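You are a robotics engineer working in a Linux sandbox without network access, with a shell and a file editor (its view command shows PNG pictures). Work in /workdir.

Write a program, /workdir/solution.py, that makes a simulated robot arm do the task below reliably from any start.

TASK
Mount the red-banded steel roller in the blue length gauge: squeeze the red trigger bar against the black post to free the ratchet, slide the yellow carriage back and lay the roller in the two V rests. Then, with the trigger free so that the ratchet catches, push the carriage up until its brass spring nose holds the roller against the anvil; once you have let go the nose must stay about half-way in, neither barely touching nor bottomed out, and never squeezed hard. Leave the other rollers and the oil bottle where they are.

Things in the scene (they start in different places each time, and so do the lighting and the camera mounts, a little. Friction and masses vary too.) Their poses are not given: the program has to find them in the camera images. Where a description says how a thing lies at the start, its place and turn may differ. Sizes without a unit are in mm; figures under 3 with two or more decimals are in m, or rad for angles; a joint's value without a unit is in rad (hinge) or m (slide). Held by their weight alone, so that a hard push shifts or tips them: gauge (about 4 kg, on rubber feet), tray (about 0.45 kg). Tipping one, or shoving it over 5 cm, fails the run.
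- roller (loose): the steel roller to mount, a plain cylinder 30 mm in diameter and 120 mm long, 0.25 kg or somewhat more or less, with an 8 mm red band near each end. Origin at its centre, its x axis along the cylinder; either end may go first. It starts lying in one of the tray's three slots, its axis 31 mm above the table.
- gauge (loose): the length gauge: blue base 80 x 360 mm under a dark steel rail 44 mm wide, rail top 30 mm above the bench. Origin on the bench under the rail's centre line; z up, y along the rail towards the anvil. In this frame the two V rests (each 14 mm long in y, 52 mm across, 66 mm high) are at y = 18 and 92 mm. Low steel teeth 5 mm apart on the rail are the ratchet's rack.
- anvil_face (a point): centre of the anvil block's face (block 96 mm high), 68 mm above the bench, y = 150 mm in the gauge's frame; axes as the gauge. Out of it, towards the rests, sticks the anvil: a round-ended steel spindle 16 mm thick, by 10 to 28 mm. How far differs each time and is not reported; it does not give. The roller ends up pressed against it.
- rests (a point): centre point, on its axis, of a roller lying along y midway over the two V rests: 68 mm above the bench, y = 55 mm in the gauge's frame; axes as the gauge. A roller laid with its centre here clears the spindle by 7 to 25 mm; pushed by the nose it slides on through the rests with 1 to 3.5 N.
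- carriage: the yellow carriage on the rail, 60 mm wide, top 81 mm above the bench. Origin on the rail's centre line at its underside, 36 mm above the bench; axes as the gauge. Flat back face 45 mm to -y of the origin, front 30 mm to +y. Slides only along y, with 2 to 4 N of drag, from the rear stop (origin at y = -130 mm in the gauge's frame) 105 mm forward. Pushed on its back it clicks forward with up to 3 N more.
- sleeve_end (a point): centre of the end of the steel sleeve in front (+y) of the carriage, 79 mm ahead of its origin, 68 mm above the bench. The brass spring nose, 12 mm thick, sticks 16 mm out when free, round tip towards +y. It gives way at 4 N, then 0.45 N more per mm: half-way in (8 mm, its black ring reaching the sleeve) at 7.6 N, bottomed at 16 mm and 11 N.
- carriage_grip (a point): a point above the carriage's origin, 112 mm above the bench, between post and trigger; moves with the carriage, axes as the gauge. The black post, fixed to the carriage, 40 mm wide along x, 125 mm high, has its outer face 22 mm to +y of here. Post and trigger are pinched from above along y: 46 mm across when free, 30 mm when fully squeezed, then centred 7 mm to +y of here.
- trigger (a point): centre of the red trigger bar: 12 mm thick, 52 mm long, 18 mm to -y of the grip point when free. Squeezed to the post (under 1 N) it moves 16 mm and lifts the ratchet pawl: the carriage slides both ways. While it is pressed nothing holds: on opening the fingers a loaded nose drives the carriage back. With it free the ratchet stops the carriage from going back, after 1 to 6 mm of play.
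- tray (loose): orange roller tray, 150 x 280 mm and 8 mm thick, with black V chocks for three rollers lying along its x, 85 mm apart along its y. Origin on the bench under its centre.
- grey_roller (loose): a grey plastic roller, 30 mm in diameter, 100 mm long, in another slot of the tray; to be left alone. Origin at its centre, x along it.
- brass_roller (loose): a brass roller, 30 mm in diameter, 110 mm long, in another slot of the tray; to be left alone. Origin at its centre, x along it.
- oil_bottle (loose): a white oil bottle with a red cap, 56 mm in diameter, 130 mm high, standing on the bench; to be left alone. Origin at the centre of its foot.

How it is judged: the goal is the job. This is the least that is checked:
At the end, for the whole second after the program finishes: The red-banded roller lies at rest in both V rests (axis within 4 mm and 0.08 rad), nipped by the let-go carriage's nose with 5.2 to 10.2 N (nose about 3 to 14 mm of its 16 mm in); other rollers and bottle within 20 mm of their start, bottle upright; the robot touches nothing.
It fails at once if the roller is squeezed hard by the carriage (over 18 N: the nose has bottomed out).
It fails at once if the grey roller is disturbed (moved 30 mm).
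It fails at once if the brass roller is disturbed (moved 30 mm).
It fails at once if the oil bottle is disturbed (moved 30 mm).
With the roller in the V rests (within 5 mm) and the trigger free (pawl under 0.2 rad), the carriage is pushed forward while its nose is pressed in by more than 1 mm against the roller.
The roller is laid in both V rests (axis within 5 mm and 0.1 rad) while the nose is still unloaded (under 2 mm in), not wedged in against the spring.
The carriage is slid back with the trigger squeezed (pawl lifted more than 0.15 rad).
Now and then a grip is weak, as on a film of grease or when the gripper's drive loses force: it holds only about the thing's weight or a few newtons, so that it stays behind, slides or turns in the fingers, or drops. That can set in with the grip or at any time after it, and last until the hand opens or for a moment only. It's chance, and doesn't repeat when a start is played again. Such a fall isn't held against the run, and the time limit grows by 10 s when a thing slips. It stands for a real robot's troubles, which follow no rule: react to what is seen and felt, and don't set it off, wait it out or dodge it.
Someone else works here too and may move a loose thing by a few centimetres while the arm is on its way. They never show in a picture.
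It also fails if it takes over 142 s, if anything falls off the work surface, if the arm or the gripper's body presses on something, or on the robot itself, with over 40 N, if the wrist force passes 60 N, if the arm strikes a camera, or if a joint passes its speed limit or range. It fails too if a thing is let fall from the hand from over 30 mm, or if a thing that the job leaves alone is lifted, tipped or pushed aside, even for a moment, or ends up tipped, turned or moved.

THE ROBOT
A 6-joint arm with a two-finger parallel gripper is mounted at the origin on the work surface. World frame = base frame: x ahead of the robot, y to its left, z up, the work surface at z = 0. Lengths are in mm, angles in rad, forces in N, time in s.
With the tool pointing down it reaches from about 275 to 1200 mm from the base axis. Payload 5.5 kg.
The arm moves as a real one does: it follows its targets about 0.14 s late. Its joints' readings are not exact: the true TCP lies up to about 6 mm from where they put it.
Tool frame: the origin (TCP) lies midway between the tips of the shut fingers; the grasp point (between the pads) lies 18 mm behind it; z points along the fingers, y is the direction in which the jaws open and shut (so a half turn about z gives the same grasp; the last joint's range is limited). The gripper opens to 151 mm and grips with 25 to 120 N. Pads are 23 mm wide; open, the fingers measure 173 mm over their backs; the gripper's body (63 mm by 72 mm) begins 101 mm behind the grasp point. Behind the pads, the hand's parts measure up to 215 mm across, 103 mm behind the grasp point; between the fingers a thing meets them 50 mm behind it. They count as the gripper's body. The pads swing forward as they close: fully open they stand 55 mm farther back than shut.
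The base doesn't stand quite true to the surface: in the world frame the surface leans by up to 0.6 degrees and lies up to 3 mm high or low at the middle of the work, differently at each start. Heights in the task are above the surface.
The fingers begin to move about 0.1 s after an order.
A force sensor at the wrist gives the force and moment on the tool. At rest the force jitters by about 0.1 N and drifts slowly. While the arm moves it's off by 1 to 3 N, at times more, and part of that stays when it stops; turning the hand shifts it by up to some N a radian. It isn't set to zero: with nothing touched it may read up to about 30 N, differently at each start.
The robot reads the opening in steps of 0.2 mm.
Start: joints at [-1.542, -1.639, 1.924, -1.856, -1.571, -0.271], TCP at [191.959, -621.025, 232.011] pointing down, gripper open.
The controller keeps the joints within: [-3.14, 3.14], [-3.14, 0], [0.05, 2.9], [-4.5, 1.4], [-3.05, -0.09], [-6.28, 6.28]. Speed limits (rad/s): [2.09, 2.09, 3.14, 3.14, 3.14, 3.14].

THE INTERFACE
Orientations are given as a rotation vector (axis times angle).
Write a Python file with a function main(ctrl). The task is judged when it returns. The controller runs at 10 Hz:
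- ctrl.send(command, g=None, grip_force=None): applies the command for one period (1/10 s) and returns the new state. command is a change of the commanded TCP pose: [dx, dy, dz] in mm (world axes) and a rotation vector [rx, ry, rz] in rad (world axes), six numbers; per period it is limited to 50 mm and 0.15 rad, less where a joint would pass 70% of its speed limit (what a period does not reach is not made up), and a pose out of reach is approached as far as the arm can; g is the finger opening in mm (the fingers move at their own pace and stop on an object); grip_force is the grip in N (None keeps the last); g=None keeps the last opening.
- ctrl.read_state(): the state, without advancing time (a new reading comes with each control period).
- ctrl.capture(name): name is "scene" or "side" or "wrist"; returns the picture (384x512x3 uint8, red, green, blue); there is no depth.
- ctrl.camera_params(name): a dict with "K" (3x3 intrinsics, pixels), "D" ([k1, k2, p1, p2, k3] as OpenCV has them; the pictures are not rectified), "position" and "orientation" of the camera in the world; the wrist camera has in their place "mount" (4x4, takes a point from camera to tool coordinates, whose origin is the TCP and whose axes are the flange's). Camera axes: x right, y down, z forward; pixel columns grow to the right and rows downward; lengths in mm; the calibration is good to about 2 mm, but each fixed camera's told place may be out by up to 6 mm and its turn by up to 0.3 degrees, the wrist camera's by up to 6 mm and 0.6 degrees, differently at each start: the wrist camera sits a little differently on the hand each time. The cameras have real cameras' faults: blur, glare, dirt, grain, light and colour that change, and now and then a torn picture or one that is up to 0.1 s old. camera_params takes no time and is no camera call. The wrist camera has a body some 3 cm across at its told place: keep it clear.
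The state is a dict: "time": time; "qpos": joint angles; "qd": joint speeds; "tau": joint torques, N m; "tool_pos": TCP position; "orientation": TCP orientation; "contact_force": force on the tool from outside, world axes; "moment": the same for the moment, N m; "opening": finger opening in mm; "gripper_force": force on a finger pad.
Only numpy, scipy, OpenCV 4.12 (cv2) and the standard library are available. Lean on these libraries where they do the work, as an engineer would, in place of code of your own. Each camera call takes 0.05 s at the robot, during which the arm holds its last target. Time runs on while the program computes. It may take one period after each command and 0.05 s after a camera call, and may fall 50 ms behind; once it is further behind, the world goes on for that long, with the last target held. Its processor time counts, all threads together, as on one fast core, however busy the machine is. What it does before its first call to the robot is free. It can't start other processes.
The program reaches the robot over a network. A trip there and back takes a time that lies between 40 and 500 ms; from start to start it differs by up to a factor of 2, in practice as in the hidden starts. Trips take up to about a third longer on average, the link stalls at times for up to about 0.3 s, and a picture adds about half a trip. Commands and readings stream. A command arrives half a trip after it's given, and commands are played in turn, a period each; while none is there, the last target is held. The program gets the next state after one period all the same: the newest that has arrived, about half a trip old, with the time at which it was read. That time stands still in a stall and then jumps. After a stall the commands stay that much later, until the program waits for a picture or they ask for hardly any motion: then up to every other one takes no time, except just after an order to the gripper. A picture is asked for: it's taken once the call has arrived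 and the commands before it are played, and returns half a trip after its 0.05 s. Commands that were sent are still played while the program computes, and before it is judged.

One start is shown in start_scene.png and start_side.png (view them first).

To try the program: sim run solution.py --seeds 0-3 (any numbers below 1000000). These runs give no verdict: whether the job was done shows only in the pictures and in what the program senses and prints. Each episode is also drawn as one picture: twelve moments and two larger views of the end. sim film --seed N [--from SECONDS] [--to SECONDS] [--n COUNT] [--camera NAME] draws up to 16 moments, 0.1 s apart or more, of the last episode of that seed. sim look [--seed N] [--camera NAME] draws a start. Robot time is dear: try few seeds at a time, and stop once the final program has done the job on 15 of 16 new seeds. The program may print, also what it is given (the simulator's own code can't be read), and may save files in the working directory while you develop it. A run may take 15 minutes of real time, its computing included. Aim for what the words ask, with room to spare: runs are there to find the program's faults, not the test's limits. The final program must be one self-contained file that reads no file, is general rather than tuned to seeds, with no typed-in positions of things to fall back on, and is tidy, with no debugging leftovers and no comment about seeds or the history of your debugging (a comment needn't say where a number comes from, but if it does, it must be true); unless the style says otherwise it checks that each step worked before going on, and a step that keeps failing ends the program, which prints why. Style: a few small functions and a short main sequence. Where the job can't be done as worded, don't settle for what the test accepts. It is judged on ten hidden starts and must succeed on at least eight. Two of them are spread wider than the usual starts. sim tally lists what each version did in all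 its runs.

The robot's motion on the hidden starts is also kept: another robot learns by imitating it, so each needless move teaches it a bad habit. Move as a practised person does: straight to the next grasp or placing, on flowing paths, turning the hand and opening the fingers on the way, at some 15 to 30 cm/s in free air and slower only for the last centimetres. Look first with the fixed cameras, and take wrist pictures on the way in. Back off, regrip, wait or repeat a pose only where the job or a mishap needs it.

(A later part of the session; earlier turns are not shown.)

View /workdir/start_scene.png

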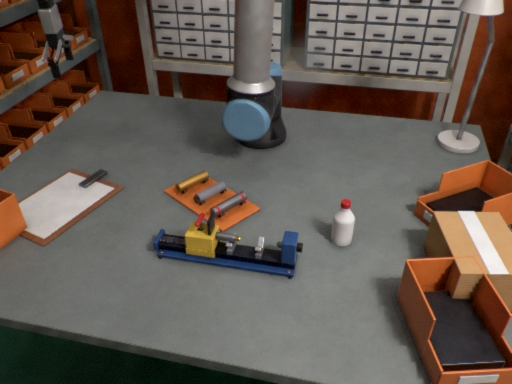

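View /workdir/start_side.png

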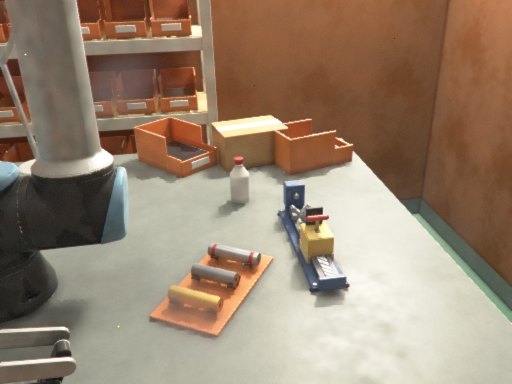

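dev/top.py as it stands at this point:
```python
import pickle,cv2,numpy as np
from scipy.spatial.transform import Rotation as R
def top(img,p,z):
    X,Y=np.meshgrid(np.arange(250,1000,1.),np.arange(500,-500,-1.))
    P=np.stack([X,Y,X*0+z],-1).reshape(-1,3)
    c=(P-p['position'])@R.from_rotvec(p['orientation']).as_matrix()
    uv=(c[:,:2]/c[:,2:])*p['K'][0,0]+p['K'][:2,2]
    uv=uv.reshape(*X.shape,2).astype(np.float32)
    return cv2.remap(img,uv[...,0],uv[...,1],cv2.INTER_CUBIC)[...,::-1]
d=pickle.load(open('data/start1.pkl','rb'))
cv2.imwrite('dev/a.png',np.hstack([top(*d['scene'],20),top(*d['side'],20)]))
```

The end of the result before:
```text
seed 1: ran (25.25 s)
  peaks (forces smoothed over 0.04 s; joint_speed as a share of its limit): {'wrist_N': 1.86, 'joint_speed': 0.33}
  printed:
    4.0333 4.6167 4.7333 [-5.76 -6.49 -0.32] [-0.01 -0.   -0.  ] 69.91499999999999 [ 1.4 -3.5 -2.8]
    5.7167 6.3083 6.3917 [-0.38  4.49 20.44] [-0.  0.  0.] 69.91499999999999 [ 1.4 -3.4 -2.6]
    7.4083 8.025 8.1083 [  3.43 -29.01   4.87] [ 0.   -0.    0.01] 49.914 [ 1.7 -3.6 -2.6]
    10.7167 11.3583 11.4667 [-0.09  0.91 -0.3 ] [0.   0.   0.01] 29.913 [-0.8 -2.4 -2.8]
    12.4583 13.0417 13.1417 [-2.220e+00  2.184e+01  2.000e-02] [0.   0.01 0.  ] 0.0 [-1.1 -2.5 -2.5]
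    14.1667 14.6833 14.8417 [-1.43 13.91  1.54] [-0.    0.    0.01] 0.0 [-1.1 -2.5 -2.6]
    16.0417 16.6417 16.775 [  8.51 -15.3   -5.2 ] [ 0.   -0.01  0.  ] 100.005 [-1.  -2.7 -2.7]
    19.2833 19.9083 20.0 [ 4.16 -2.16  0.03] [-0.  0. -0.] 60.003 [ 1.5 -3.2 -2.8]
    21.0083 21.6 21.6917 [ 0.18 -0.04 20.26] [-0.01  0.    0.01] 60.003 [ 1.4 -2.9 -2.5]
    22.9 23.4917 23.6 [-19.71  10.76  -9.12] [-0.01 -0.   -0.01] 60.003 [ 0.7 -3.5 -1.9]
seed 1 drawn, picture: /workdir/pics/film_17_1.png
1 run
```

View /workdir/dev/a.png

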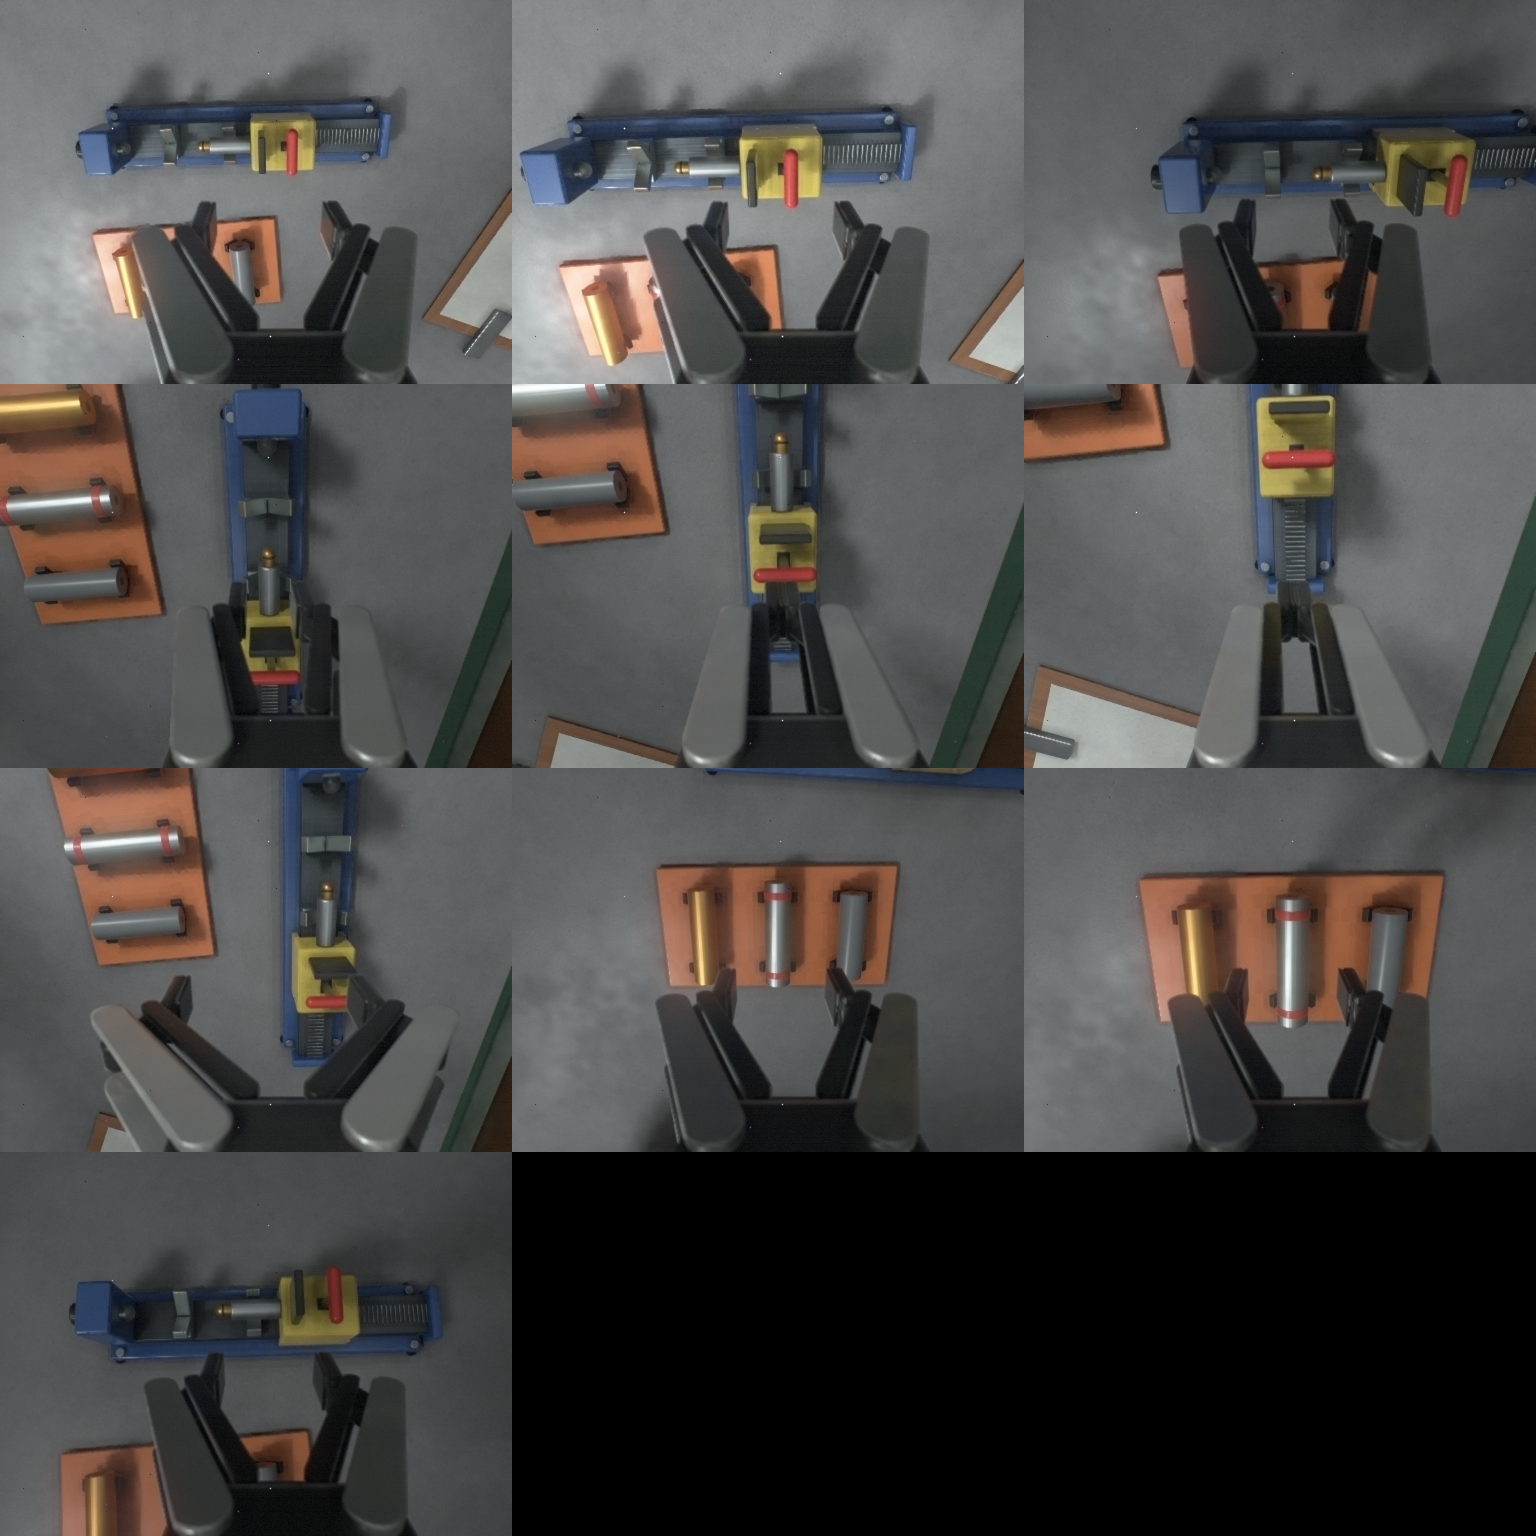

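```bash
cd /workdir; python3 - <<'E'
import pickle,cv2,numpy as np
o,l=pickle.load(open('/workdir/data/survey1.pkl','rb'))
def z(i,x0,y0,w,h,k): 
    a=o[i]['img'][y0:y0+h,x0:x0+w,::-1]; a=(255*(a/255.)**.7).astype(np.uint8)
    return cv2.resize(a,None,fx=k,fy=k,interpolation=cv2.INTER_CUBIC)
cv2.imwrite('dev/a.png',np.vstack([z(1,0,95,420,170,4),z(9,30,105,420,170,4)]))
ims=[pickle.load(open(f'data/start{i}.pkl','rb'))['wrist'][0][200:,:,::-1] for i in range(15)]
cv2.imwrite(f'dev/b.png',np.vstack([np.hstack(ims[3*r:3*r+3]) for r in range(5)]))
cv2.imwrite('dev/c.png',np.hstack([z(8,180,100,180,240,4),z(6,130,0,260,320,3)]))
for i in range(16):
    p=pickle.load(open(f'data/start{i}.pkl','rb'))['wrist'][1]; print(p['mount'][:3,3].round(2),p['K'][0,0].round(2),end=';')
E
```

View /workdir/dev/a.png

View /workdir/dev/b.png

View /workdir/dev/c.png

```text
[  93.31  -12.13 -222.6 ] 350.57;[  93.31  -12.13 -222.59] 350.57;[  93.32  -12.13 -222.59] 350.57;[  93.32  -12.12 -222.59] 350.57;[  93.31  -12.13 -222.59] 350.57;[  93.32  -12.12 -222.6 ] 350.57;[  93.31  -12.13 -222.59] 350.57;[  93.31  -12.14 -222.59] 350.57;[  93.32  -12.13 -222.59] 350.57;[  93.31  -12.13 -222.6 ] 350.57;[  93.31  -12.13 -222.6 ] 350.57;[  93.31  -12.13 -222.59] 350.57;[  93.32  -12.12 -222.6 ] 350.57;[  93.31  -12.13 -222.6 ] 350.57;[  93.31  -12.12 -222.6 ] 350.57;[  93.32  -12.12 -222.59] 350.57;
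```

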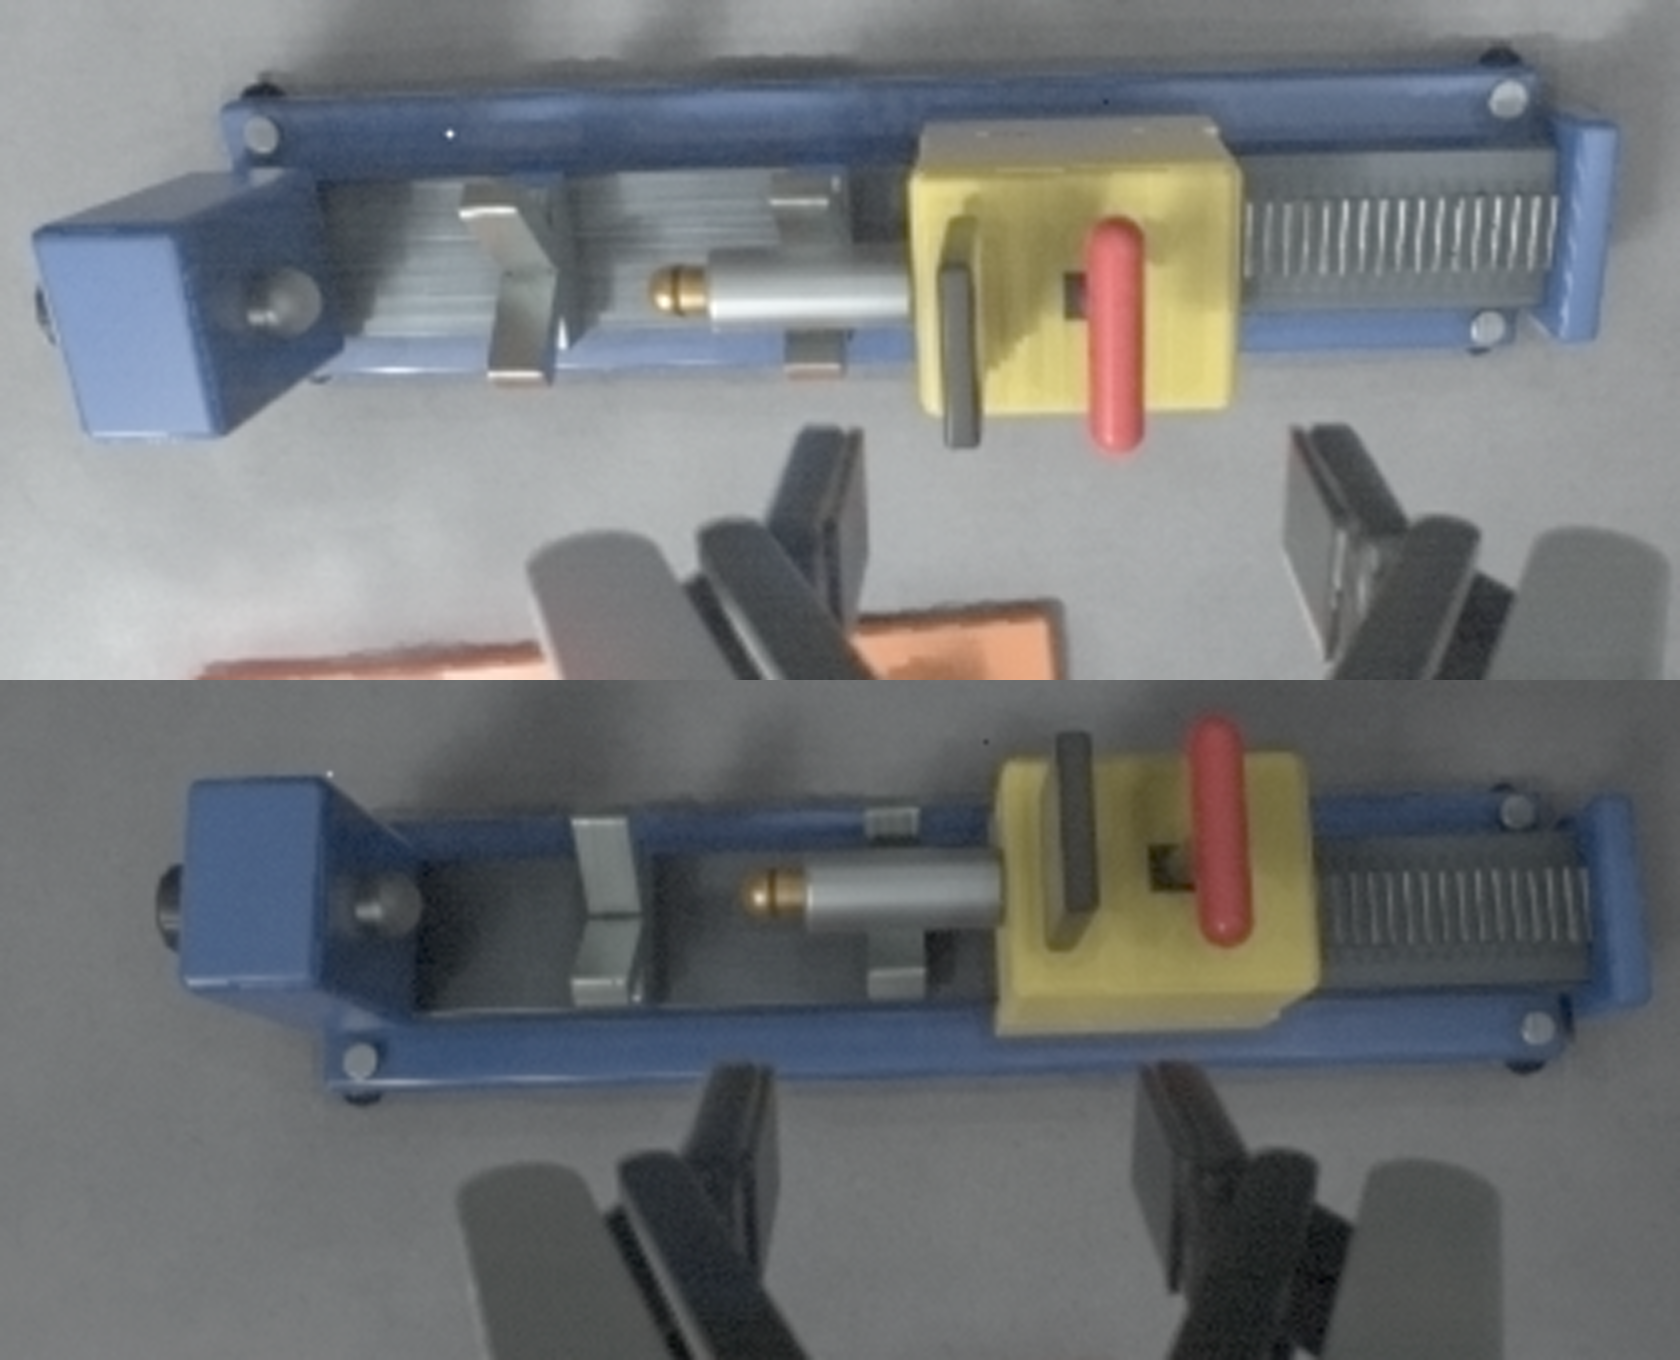

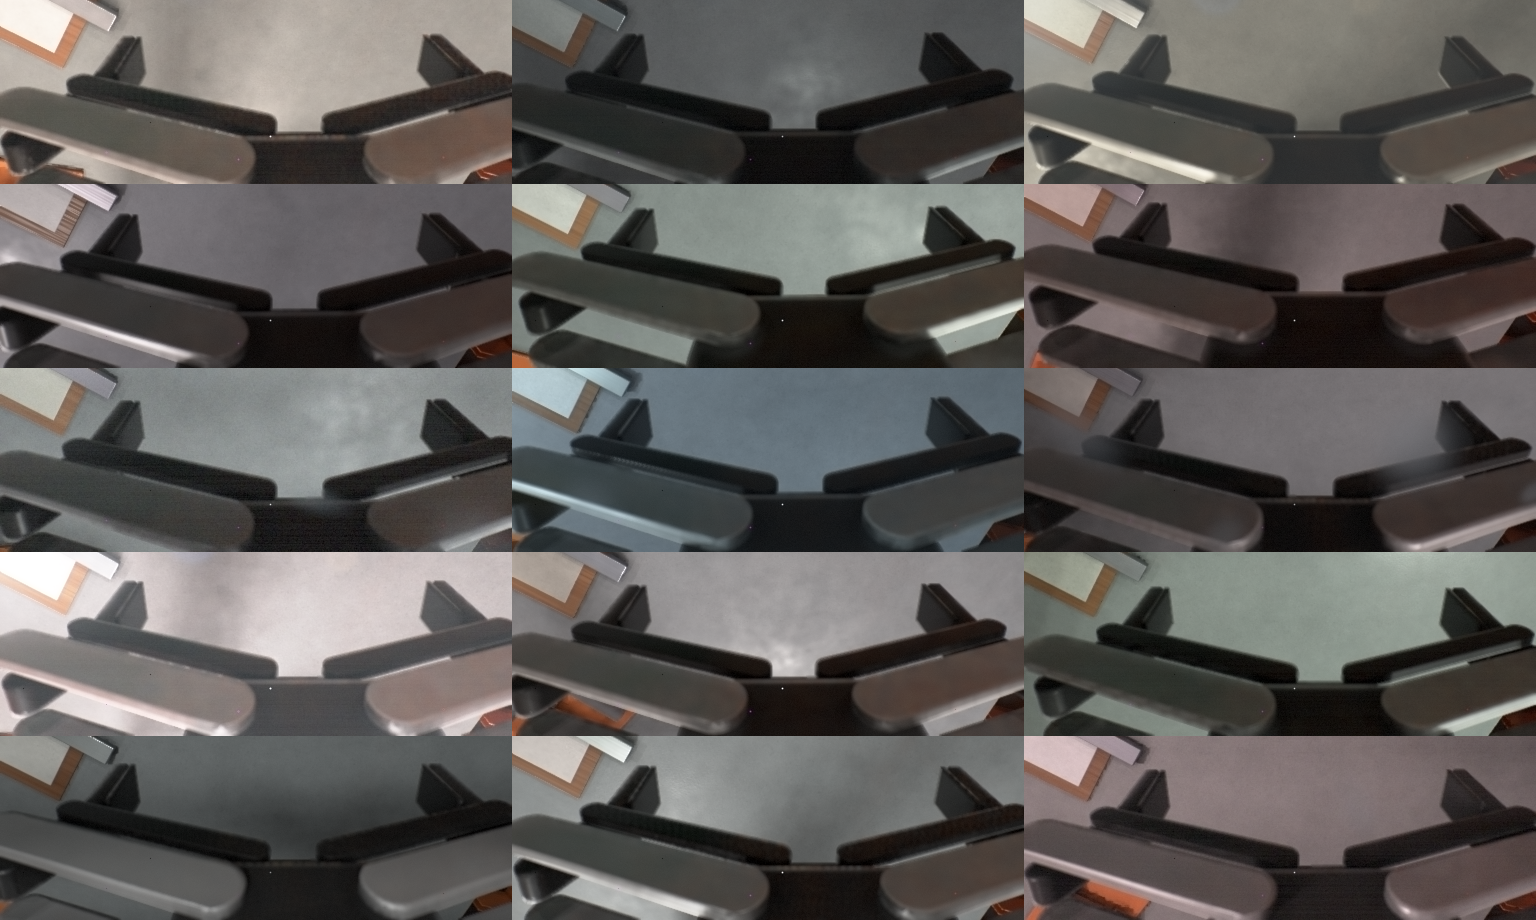

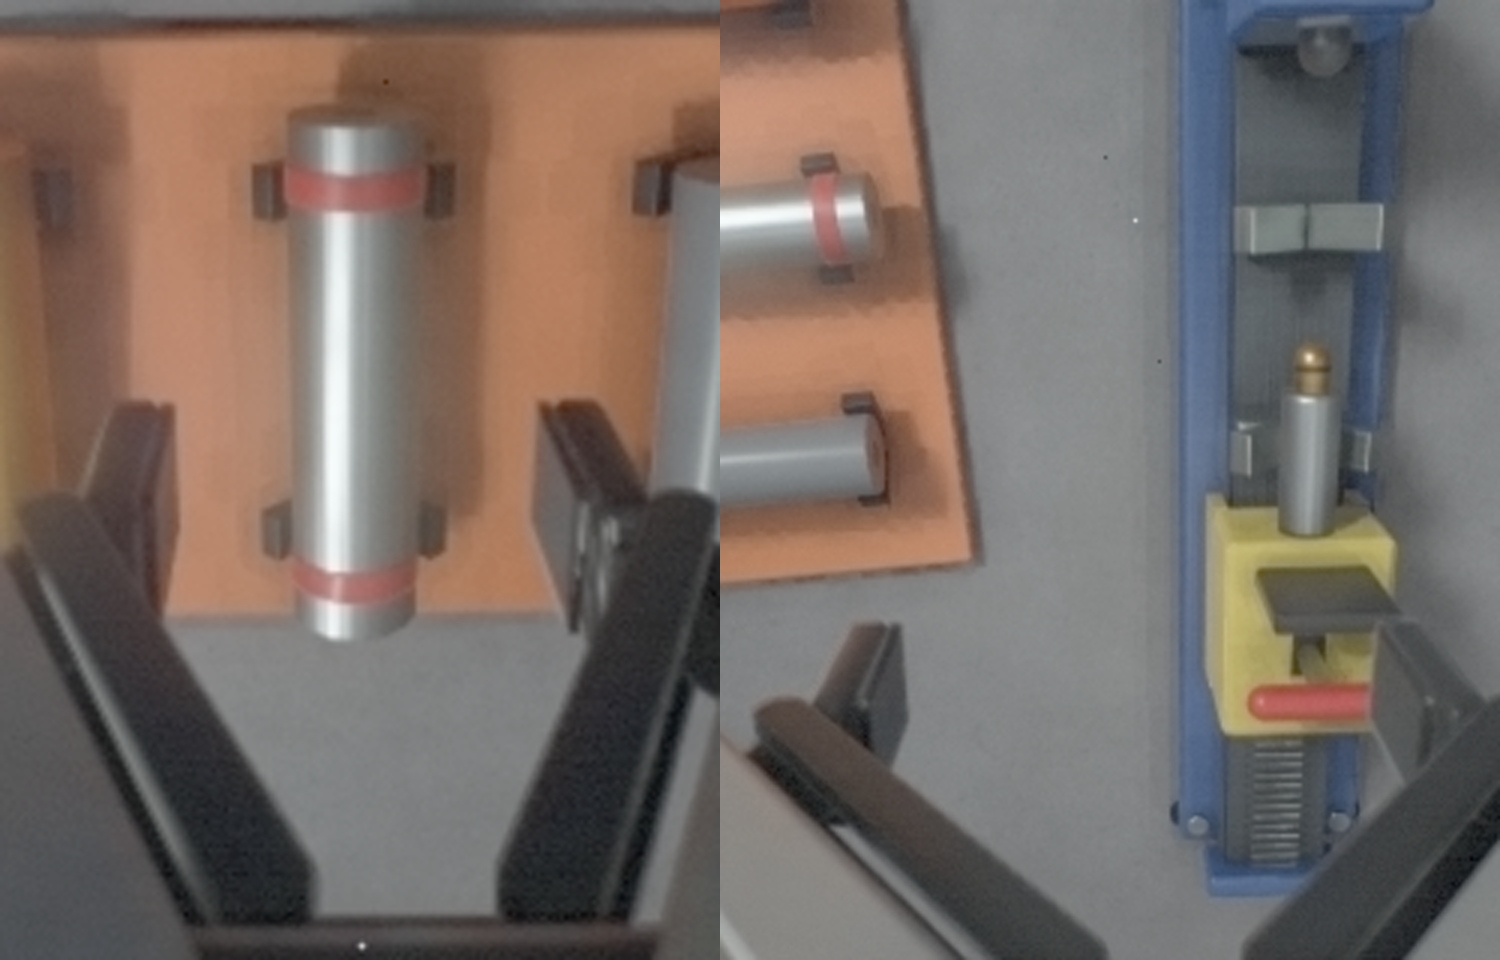

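```bash
cd /workdir; cat > dev/eng.py <<'E'
import cv2, numpy as np, itertools
from scipy.spatial.transform import Rotation as Rot
from scipy.optimize import least_squares
from scipy.ndimage import gaussian_filter1d
COL=dict(grey=(0,0,0),blue=(-.4,-.1,.5),yellow=(.35,.25,-.6),red=(.66,-.35,-.31),orange=(.5,-.1,-.4),brass=(.4,.08,-.48))
def pose(p,rv=(0,0,0)):
    T=np.eye(4);T[:3,:3]=cv2.Rodrigues(np.array(rv,float))[0];T[:3,3]=p;return T
def tf(T,P): return np.asarray(P,float)@T[:3,:3].T+T[:3,3]
def wb(img):
    img=img.astype(np.float32); s=img[::6,::6].reshape(-1,3); s=s[(s.min(1)>35)&(s.max(1)<250)]
    c=np.log(s); c-=c.mean(1,keepdims=True); m=np.zeros(3)
    for r in (.3,.2,.15,.1): m=np.median(c[np.linalg.norm(c-m,axis=1)<r],0)
    return img*np.exp(-m).astype(np.float32)*np.float32(110/np.median(s))
def proj(par,C):
    x=C[:,:2]/C[:,2:]; r=(x*x).sum(1,keepdims=True); D=par['D']; K=par['K']
    return x*(1+r*(D[0]+r*D[1]))*[K[0,0],K[1,1]]+K[:2,2]
def box(x,y,z): return np.array(list(itertools.product(x,y,z)),float)
def rod(y,r,z=0,n=20):
    a=np.arange(n)*2*np.pi/n
    return np.vstack([np.c_[ri*np.cos(a),0*a+yi,z+ri*np.sin(a)] for yi,ri in zip(y,np.broadcast_to(r,len(y)))])
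def edges(img,par,solids,reach,step=4):
    # solids: (colour, layer, camera-frame vertices)
    lab=np.full(img.shape[:2],len(solids),np.uint8); rows=[]; off=np.cumsum([0]+[len(s[2]) for s in solids])
    UV=proj(par,np.vstack([s[2] for s in solids]))
    for i in sorted(range(len(solids)),key=lambda i:(solids[i][1],-np.linalg.norm(solids[i][2].mean(0)))):
        uv=UV[off[i]:off[i+1]]; h=cv2.convexHull(uv.astype(np.float32),returnPoints=False)[:,0]
        cv2.fillConvexPoly(lab,np.int32(uv[h]*16),i,shift=4)
        h=np.r_[h,h[0]]; L=np.r_[0,np.cumsum(np.linalg.norm(np.diff(uv[h],axis=0),axis=1))]
        t=np.interp(np.arange(1,L[-1],step),L,np.arange(len(h))); k=t.astype(int)
        rows.append(np.c_[0*k+i,h[k]+off[i],h[k+1]+off[i],t-k])
    rows=np.vstack(rows); s,a,b=rows[:,:3].T.astype(int); f=rows[:,3:]
    V=np.vstack([x[2] for x in solids]); p=proj(par,V[a]*(1-f)+V[b]*f)
    n=(UV[b]-UV[a])[:,::-1]*[1,-1]; n/=np.linalg.norm(n,axis=1,keepdims=True)+1e-9
    def at(q): q=np.rint(q).astype(int); return lab[q[:,1].clip(0,383),q[:,0].clip(0,511)]
    cols=np.array([COL[x[0]] for x in solids]+[(0,0,0)]); w=cols[s]-cols[at(p+2*n)]
    ok=(at(p-1.5*n)==s)&(np.abs(w).sum(1)>0)&((p>3)&(p<[508,380])).all(1)
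    a,b,f,p,n,w=a[ok],b[ok],f[ok],p[ok],n[ok],w[ok]; w/=np.linalg.norm(w,axis=1,keepdims=True)
    t=np.arange(-reach-2,reach+2.1,.5); q=(p[:,None]+t[:,None]*n[:,None]).astype(np.float32)
    prof=(cv2.remap(img,q,None,cv2.INTER_LINEAR,borderMode=cv2.BORDER_REPLICATE)*w[:,None]).sum(2)
    g=-gaussian_filter1d(prof,1.6,axis=1,order=1)*2
    k=(g*np.exp(-.5*(t/reach)**2))[:,3:-3].argmax(1)+3; r=np.arange(len(k))
    g0,g1,g2=g[r,k-1],g[r,k],g[r,k+1]; d=t[k]+.25*np.clip((g0-g2)/np.minimum(g0-2*g1+g2,-1e-6),-2,2)
    ok=(g1>2.5)&(np.abs(d)<reach)
    return a[ok],b[ok],f[ok],(p+d[:,None]*n)[ok],n[ok],p
E
cat > dev/ba.py <<'E'
import sys;sys.path.insert(0,'dev')
from eng import *
import pickle
o,l=pickle.load(open('data/survey1.pkl','rb'))
D0=dict(bz0=4,bz1=16,bx=40,by=180,rz0=20,sx=30,sy0=-188,sy1=-178,sz0=16,sz1=48,ax=26,ay0=150,ay1=182,az0=20,cx=30,cy0=-45,cy1=30,cz0=32,cz1=81,py0=14,tz=112,ty=-18,sr=8.5,se=79,b0=42,b1=50,rl=60,rr=15)
def model(d,G,c,T,Ro):
    C=G@pose([0,c,0])
    S=[('blue',0,G,box((-d['bx'],d['bx']),(-d['by'],d['by']),(d['bz0'],d['bz1']))),
     ('grey',1,G,box((-22,22),(-178,178),(d['rz0'],30))),
     ('blue',2,G,box((-d['sx'],d['sx']),(d['sy0'],d['sy1']),(d['sz0'],d['sz1']))),
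     ('blue',2,G,box((-d['ax'],d['ax']),(d['ay0'],d['ay1']),(d['az0'],96))),
     ('yellow',3,C,box((-d['cx'],d['cx']),(d['cy0'],d['cy1']),(d['cz0'],d['cz1']))),
     ('grey',3,C,rod((30,d['se']),d['sr'],68)),('brass',3,C,rod((d['se'],89,92,94.2,95),(6,6,5.2,3,.5),68)),
     ('grey',4,C,box((-20,20),(d['py0'],22),(81,125))),
     ('red',5,C,rod((-26,-24.2,-20,20,24.2,26),(1,4.2,6,6,4.2,1))[:,[1,0,2]]+[0,d['ty'],d['tz']]),
     ('orange',0,T,box((-75,75),(-140,140),(0,8)))]
    ys=[-d['rl'],-d['b1'],-d['b0'],d['b0'],d['b1'],d['rl']]
    S+=[(('grey','red')[i%2],1,Ro,rod(ys[i:i+2],d['rr'])) for i in range(5)]
    return [(a,b,tf(P,v)) for a,b,P,v in S]
st=pickle.load(open('data/start1.pkl','rb'))
imgs=[wb(x['img']) for x in o]; n=len(o); keys=list(D0)
x0=np.r_[[705,-12,0,0,0,.11,-50],[505,55,.19],[505,55,.19-np.pi/2],np.zeros(6),np.zeros(6*n),list(D0.values())]
sig=np.r_[[50,50,10,.01,.01,1,50],[50,50,1],[50,50,1],[4]*3,[.008]*3,np.tile([1,1,1,.002,.002,.002],n),[4]*len(keys)]
def allv(x):
    G=pose(x[:3],[x[3],x[4],0]); B=G@pose([-x[0],-x[1],0]); G=G@pose([0,0,0],[0,0,x[5]])
    S=model(dict(zip(keys,x[19+6*n:])),G,x[6],B@pose([x[7],x[8],0],[0,0,x[9]]),B@pose([x[10],x[11],31],[0,0,x[12]]))
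    Ts=[np.linalg.inv(pose(v['state']['tool_pos'],v['state']['orientation'])@pose(x[19+6*i:22+6*i],x[22+6*i:25+6*i])@v['par']['mount']@pose(x[13:16],x[16:19])) for i,v in enumerate(o)]
    return S,Ts
x=x0.copy()
for reach in (14,10,7,5,3,2.5,2.5):
    S,Ts=allv(x); E=[edges(imgs[i],o[i]['par'],[(a,b,tf(Ts[i],v)) for a,b,v in S],reach) for i in range(n)]
    def res(x):
        S,Ts=allv(x); V=np.vstack([s[2] for s in S])
        return np.concatenate([((proj(o[i]['par'],tf(Ts[i],V[a]*(1-f)+V[b]*f))-q)*nn).sum(1)/(reach/5) for i,(a,b,f,q,nn,_) in enumerate(E)]+[(x-x0)/sig*(np.r_[np.ones(19+6*n),np.ones(len(keys))*(30 if reach>7 else 1)])*2])
    r=least_squares(res,x,loss='soft_l1',x_scale=sig,max_nfev=12); x=r.x; print(reach,np.median(abs(r.fun))*reach/5)
np.set_printoptions(precision=3,suppress=True)
print(x[:19]);print(x[19:19+6*n].reshape(-1,6));print({k:round(float(v),1) for k,v in zip(keys,x[19+6*n:])})
ims=[]
for i in (1,9,3,8):
    im=cv2.resize(np.uint8(imgs[i].clip(0,255))[:280,:,::-1],None,fx=2,fy=2,interpolation=cv2.INTER_CUBIC)
    for p in E[i][5]: cv2.circle(im,tuple(np.int32((p*2+.5)*16)),10,(0,255,0),-1,shift=4)
    ims.append(im)
cv2.imwrite('dev/a.png',np.vstack([np.hstack(ims[:2]),np.hstack(ims[2:])]))
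E
python3 dev/ba.py
```

View /workdir/dev/a.png

```text
14 0.718049584851592
10 0.5662620166449203
7 0.4034785860882966
5 0.35543219039423185
3 0.3256414575324854
2.5 0.32237826959925275
2.5 0.3216877265495008
[710.21  -18.991   0.72    0.002  -0.002   0.131 -39.605 487.666  48.744
   0.196 507.9    53.294  -1.384   3.099  -2.522  -2.941   0.004   0.001
   0.005]
[[ 0.2    0.257 -1.887 -0.002 -0.     0.   ]
 [ 0.93   0.863 -1.013  0.001  0.    -0.001]
 [ 0.715  0.142  0.119  0.     0.001 -0.   ]
 [ 0.288  0.555  0.951  0.004 -0.002  0.002]
 [ 0.129  0.022 -0.031 -0.002  0.001 -0.001]
 [-0.6   -0.038 -0.151 -0.002  0.     0.002]
 [ 0.202 -0.495 -0.566  0.003  0.001 -0.001]
 [-1.853 -0.624  0.269 -0.001 -0.001 -0.001]
 [-0.765 -0.173  1.36  -0.    -0.008  0.001]
 [-0.205 -0.153  0.159  0.001  0.     0.001]]
{'bz0': 6.6, 'bz1': 7.7, 'bx': 40.7, 'by': 187.5, 'rz0': 21.6, 'sx': 29.5, 'sy0': -189.0, 'sy1': -178.5, 'sz0': 29.1, 'sz1': 37.3, 'ax': 24.5, 'ay0': 154.2, 'ay1': 185.6, 'az0': 21.8, 'cx': 30.0, 'cy0': -44.8, 'cy1': 30.3, 'cz0': 16.6, 'cz1': 78.5, 'py0': 15.4, 'tz': 113.5, 'ty': -14.0, 'sr': 9.8, 'se': 80.5, 'b0': 41.3, 'b1': 59.7, 'rl': 63.2, 'rr': 13.9}
```

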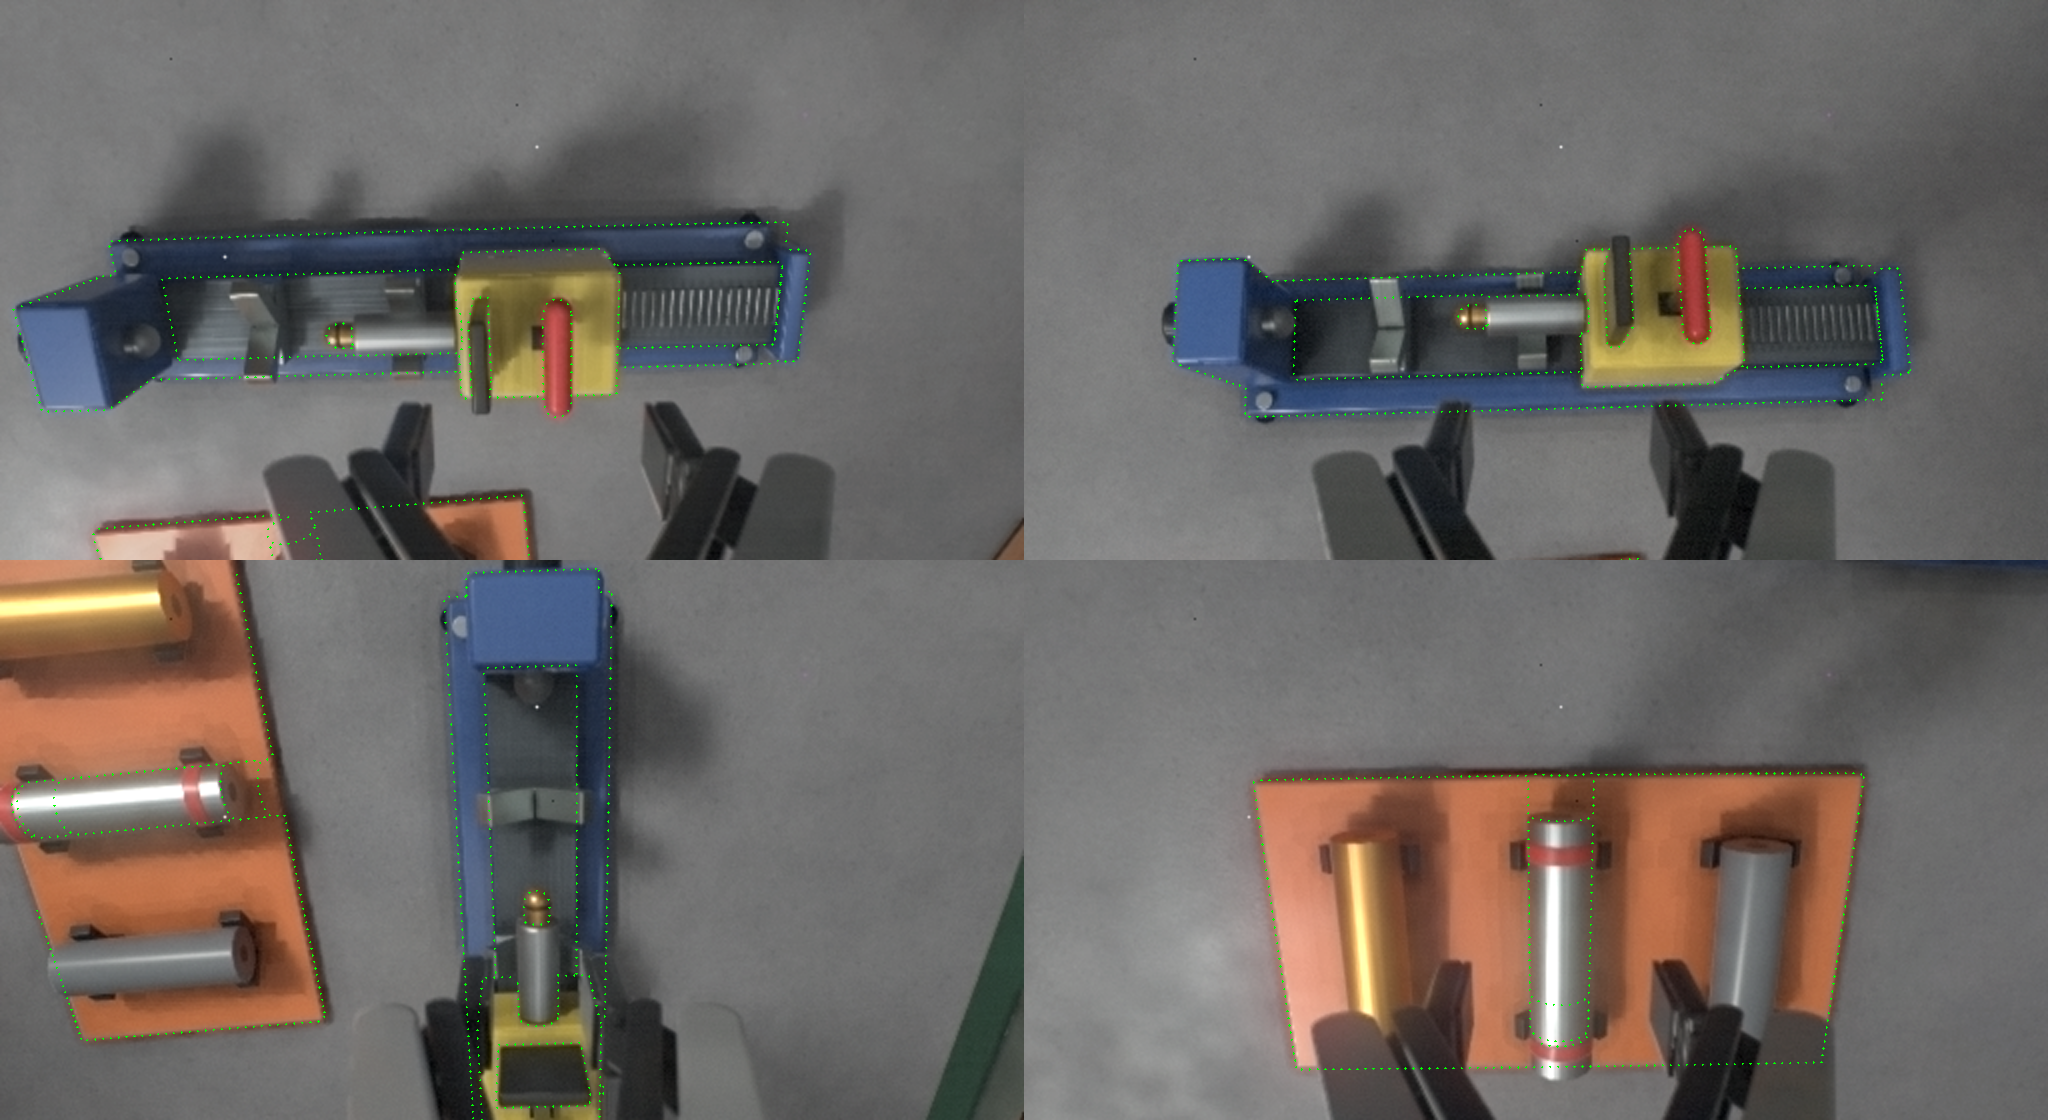

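```bash
cd /workdir; sed -i "s/box((-d\['bx'\],d\['bx'\]),(-d\['by'\],d\['by'\])/box((-d['bx'],d['bx']),(d['by0'],d['by'])/; s/by=180,/by=180,by0=-180,/; s/(d\['ay0'\],d\['ay1'\])/(150,d['ay1'])/; s/\[505,55,.19\],\[505,55,.19-np.pi\/2\]/[488,49,.19],[486,49,.19-np.pi\/2]/; s/\[705,-12,0,0,0,.11,-50\]/[710,-15,0,0,0,.13,-43]/; s/cz0=32/cz0=20/; s/ty=-18/ty=-14/; s/bz1=16/bz1=12/; s/sz1=48/sz1=42/" dev/ba.py; python3 dev/ba.py
```

View /workdir/dev/a.png

```text
14 0.5887644268210355
10 0.49400703262625123
7 0.3907037555118055
5 0.35729741893200895
3 0.32996646391151685
2.5 0.3278998131896755
2.5 0.32407644887429404
[710.04  -16.745   0.698  -0.003  -0.005   0.131 -42.343 488.211  48.692
   0.197 488.644  48.708  -1.377   3.534  -2.639  -1.23    0.004   0.
   0.005]
[[-0.066  0.083 -0.787 -0.001  0.     0.   ]
 [ 0.55   0.363 -0.254  0.001  0.001 -0.   ]
 [ 0.74   0.342 -0.073  0.     0.001  0.   ]
 [ 0.189  0.259  0.771  0.003 -0.005  0.003]
 [ 0.133 -0.154  0.056 -0.002  0.002 -0.002]
 [ 0.03  -0.222 -0.053 -0.003  0.     0.001]
 [-0.114  0.061 -0.322  0.004  0.001 -0.001]
 [-1.097 -0.366 -0.276 -0.001 -0.001 -0.002]
 [-0.233 -0.145  0.671 -0.001 -0.004  0.   ]
 [-0.175 -0.055  0.599  0.003 -0.     0.   ]]
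{'bz0': 7.5, 'bz1': 8.0, 'bx': 40.6, 'by': 184.5, 'by0': -178.9, 'rz0': 24.1, 'sx': 29.3, 'sy0': -190.1, 'sy1': -179.1, 'sz0': 29.6, 'sz1': 36.7, 'ax': 24.3, 'ay0': 150.0, 'ay1': 182.1, 'az0': 26.5, 'cx': 29.8, 'cy0': -44.1, 'cy1': 30.4, 'cz0': 16.7, 'cz1': 78.3, 'py0': 15.5, 'tz': 113.1, 'ty': -13.8, 'sr': 9.7, 'se': 80.3, 'b0': 42.6, 'b1': 50.9, 'rl': 57.7, 'rr': 14.2}
```

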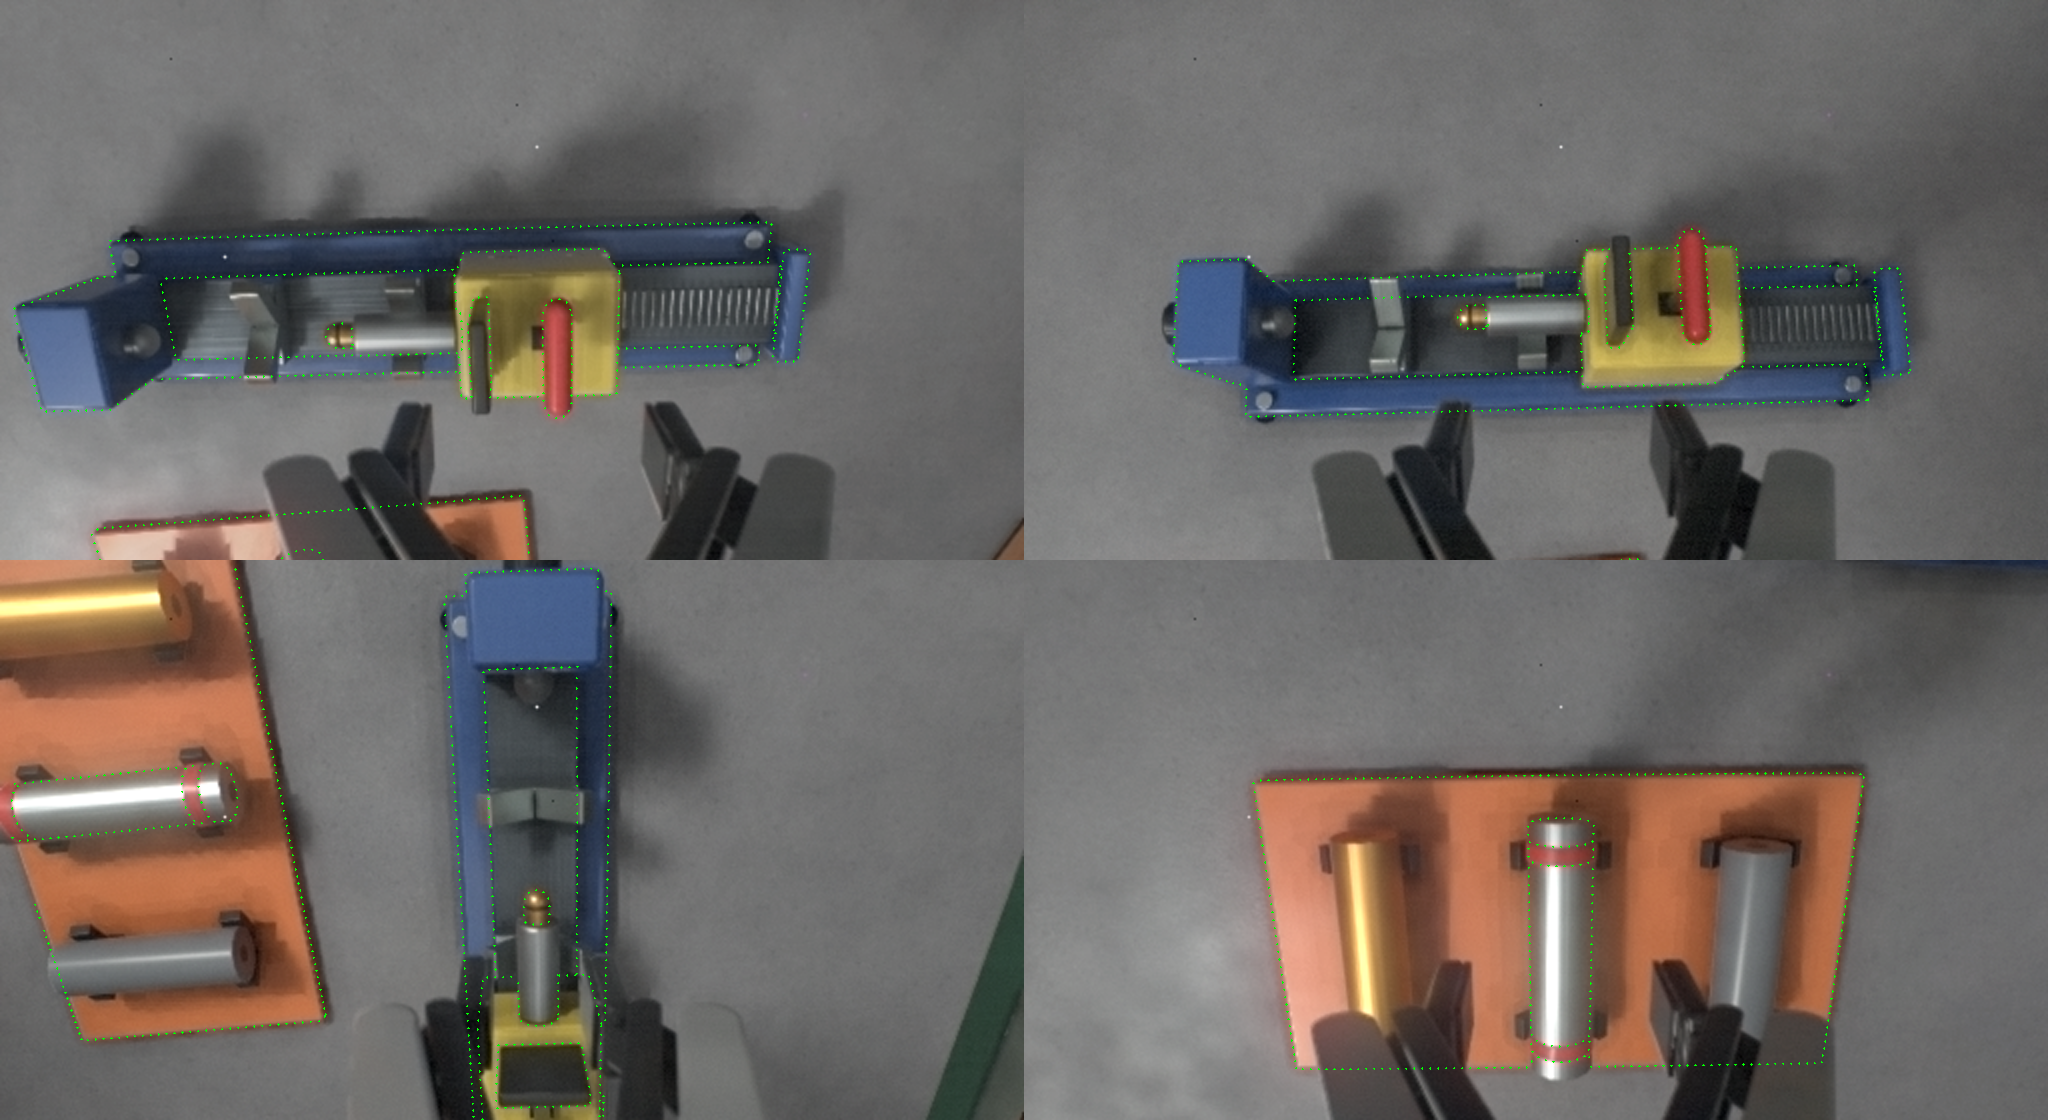

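```bash
cd /workdir; python3 - <<'E'
import pickle,cv2,numpy as np
im=pickle.load(open('data/start13.pkl','rb'))['wrist'][0][210:350,50:490,::-1]
im=cv2.resize((255*(im/255.)**.7).astype(np.uint8),None,fx=4,fy=4,interpolation=cv2.INTER_CUBIC)
for u in range(60,490,20): cv2.line(im,((u-50)*4+2,0),((u-50)*4+2,8),(0,0,255)); cv2.putText(im,str(u),((u-50)*4-10,22),0,.45,(0,0,255))
for v in range(220,350,10): cv2.line(im,(0,(v-210)*4+2),(8,(v-210)*4+2),(0,0,255)); cv2.putText(im,str(v),(10,(v-210)*4+6),0,.45,(0,0,255))
cv2.imwrite('dev/a.png',im)
E
```

View /workdir/dev/a.png

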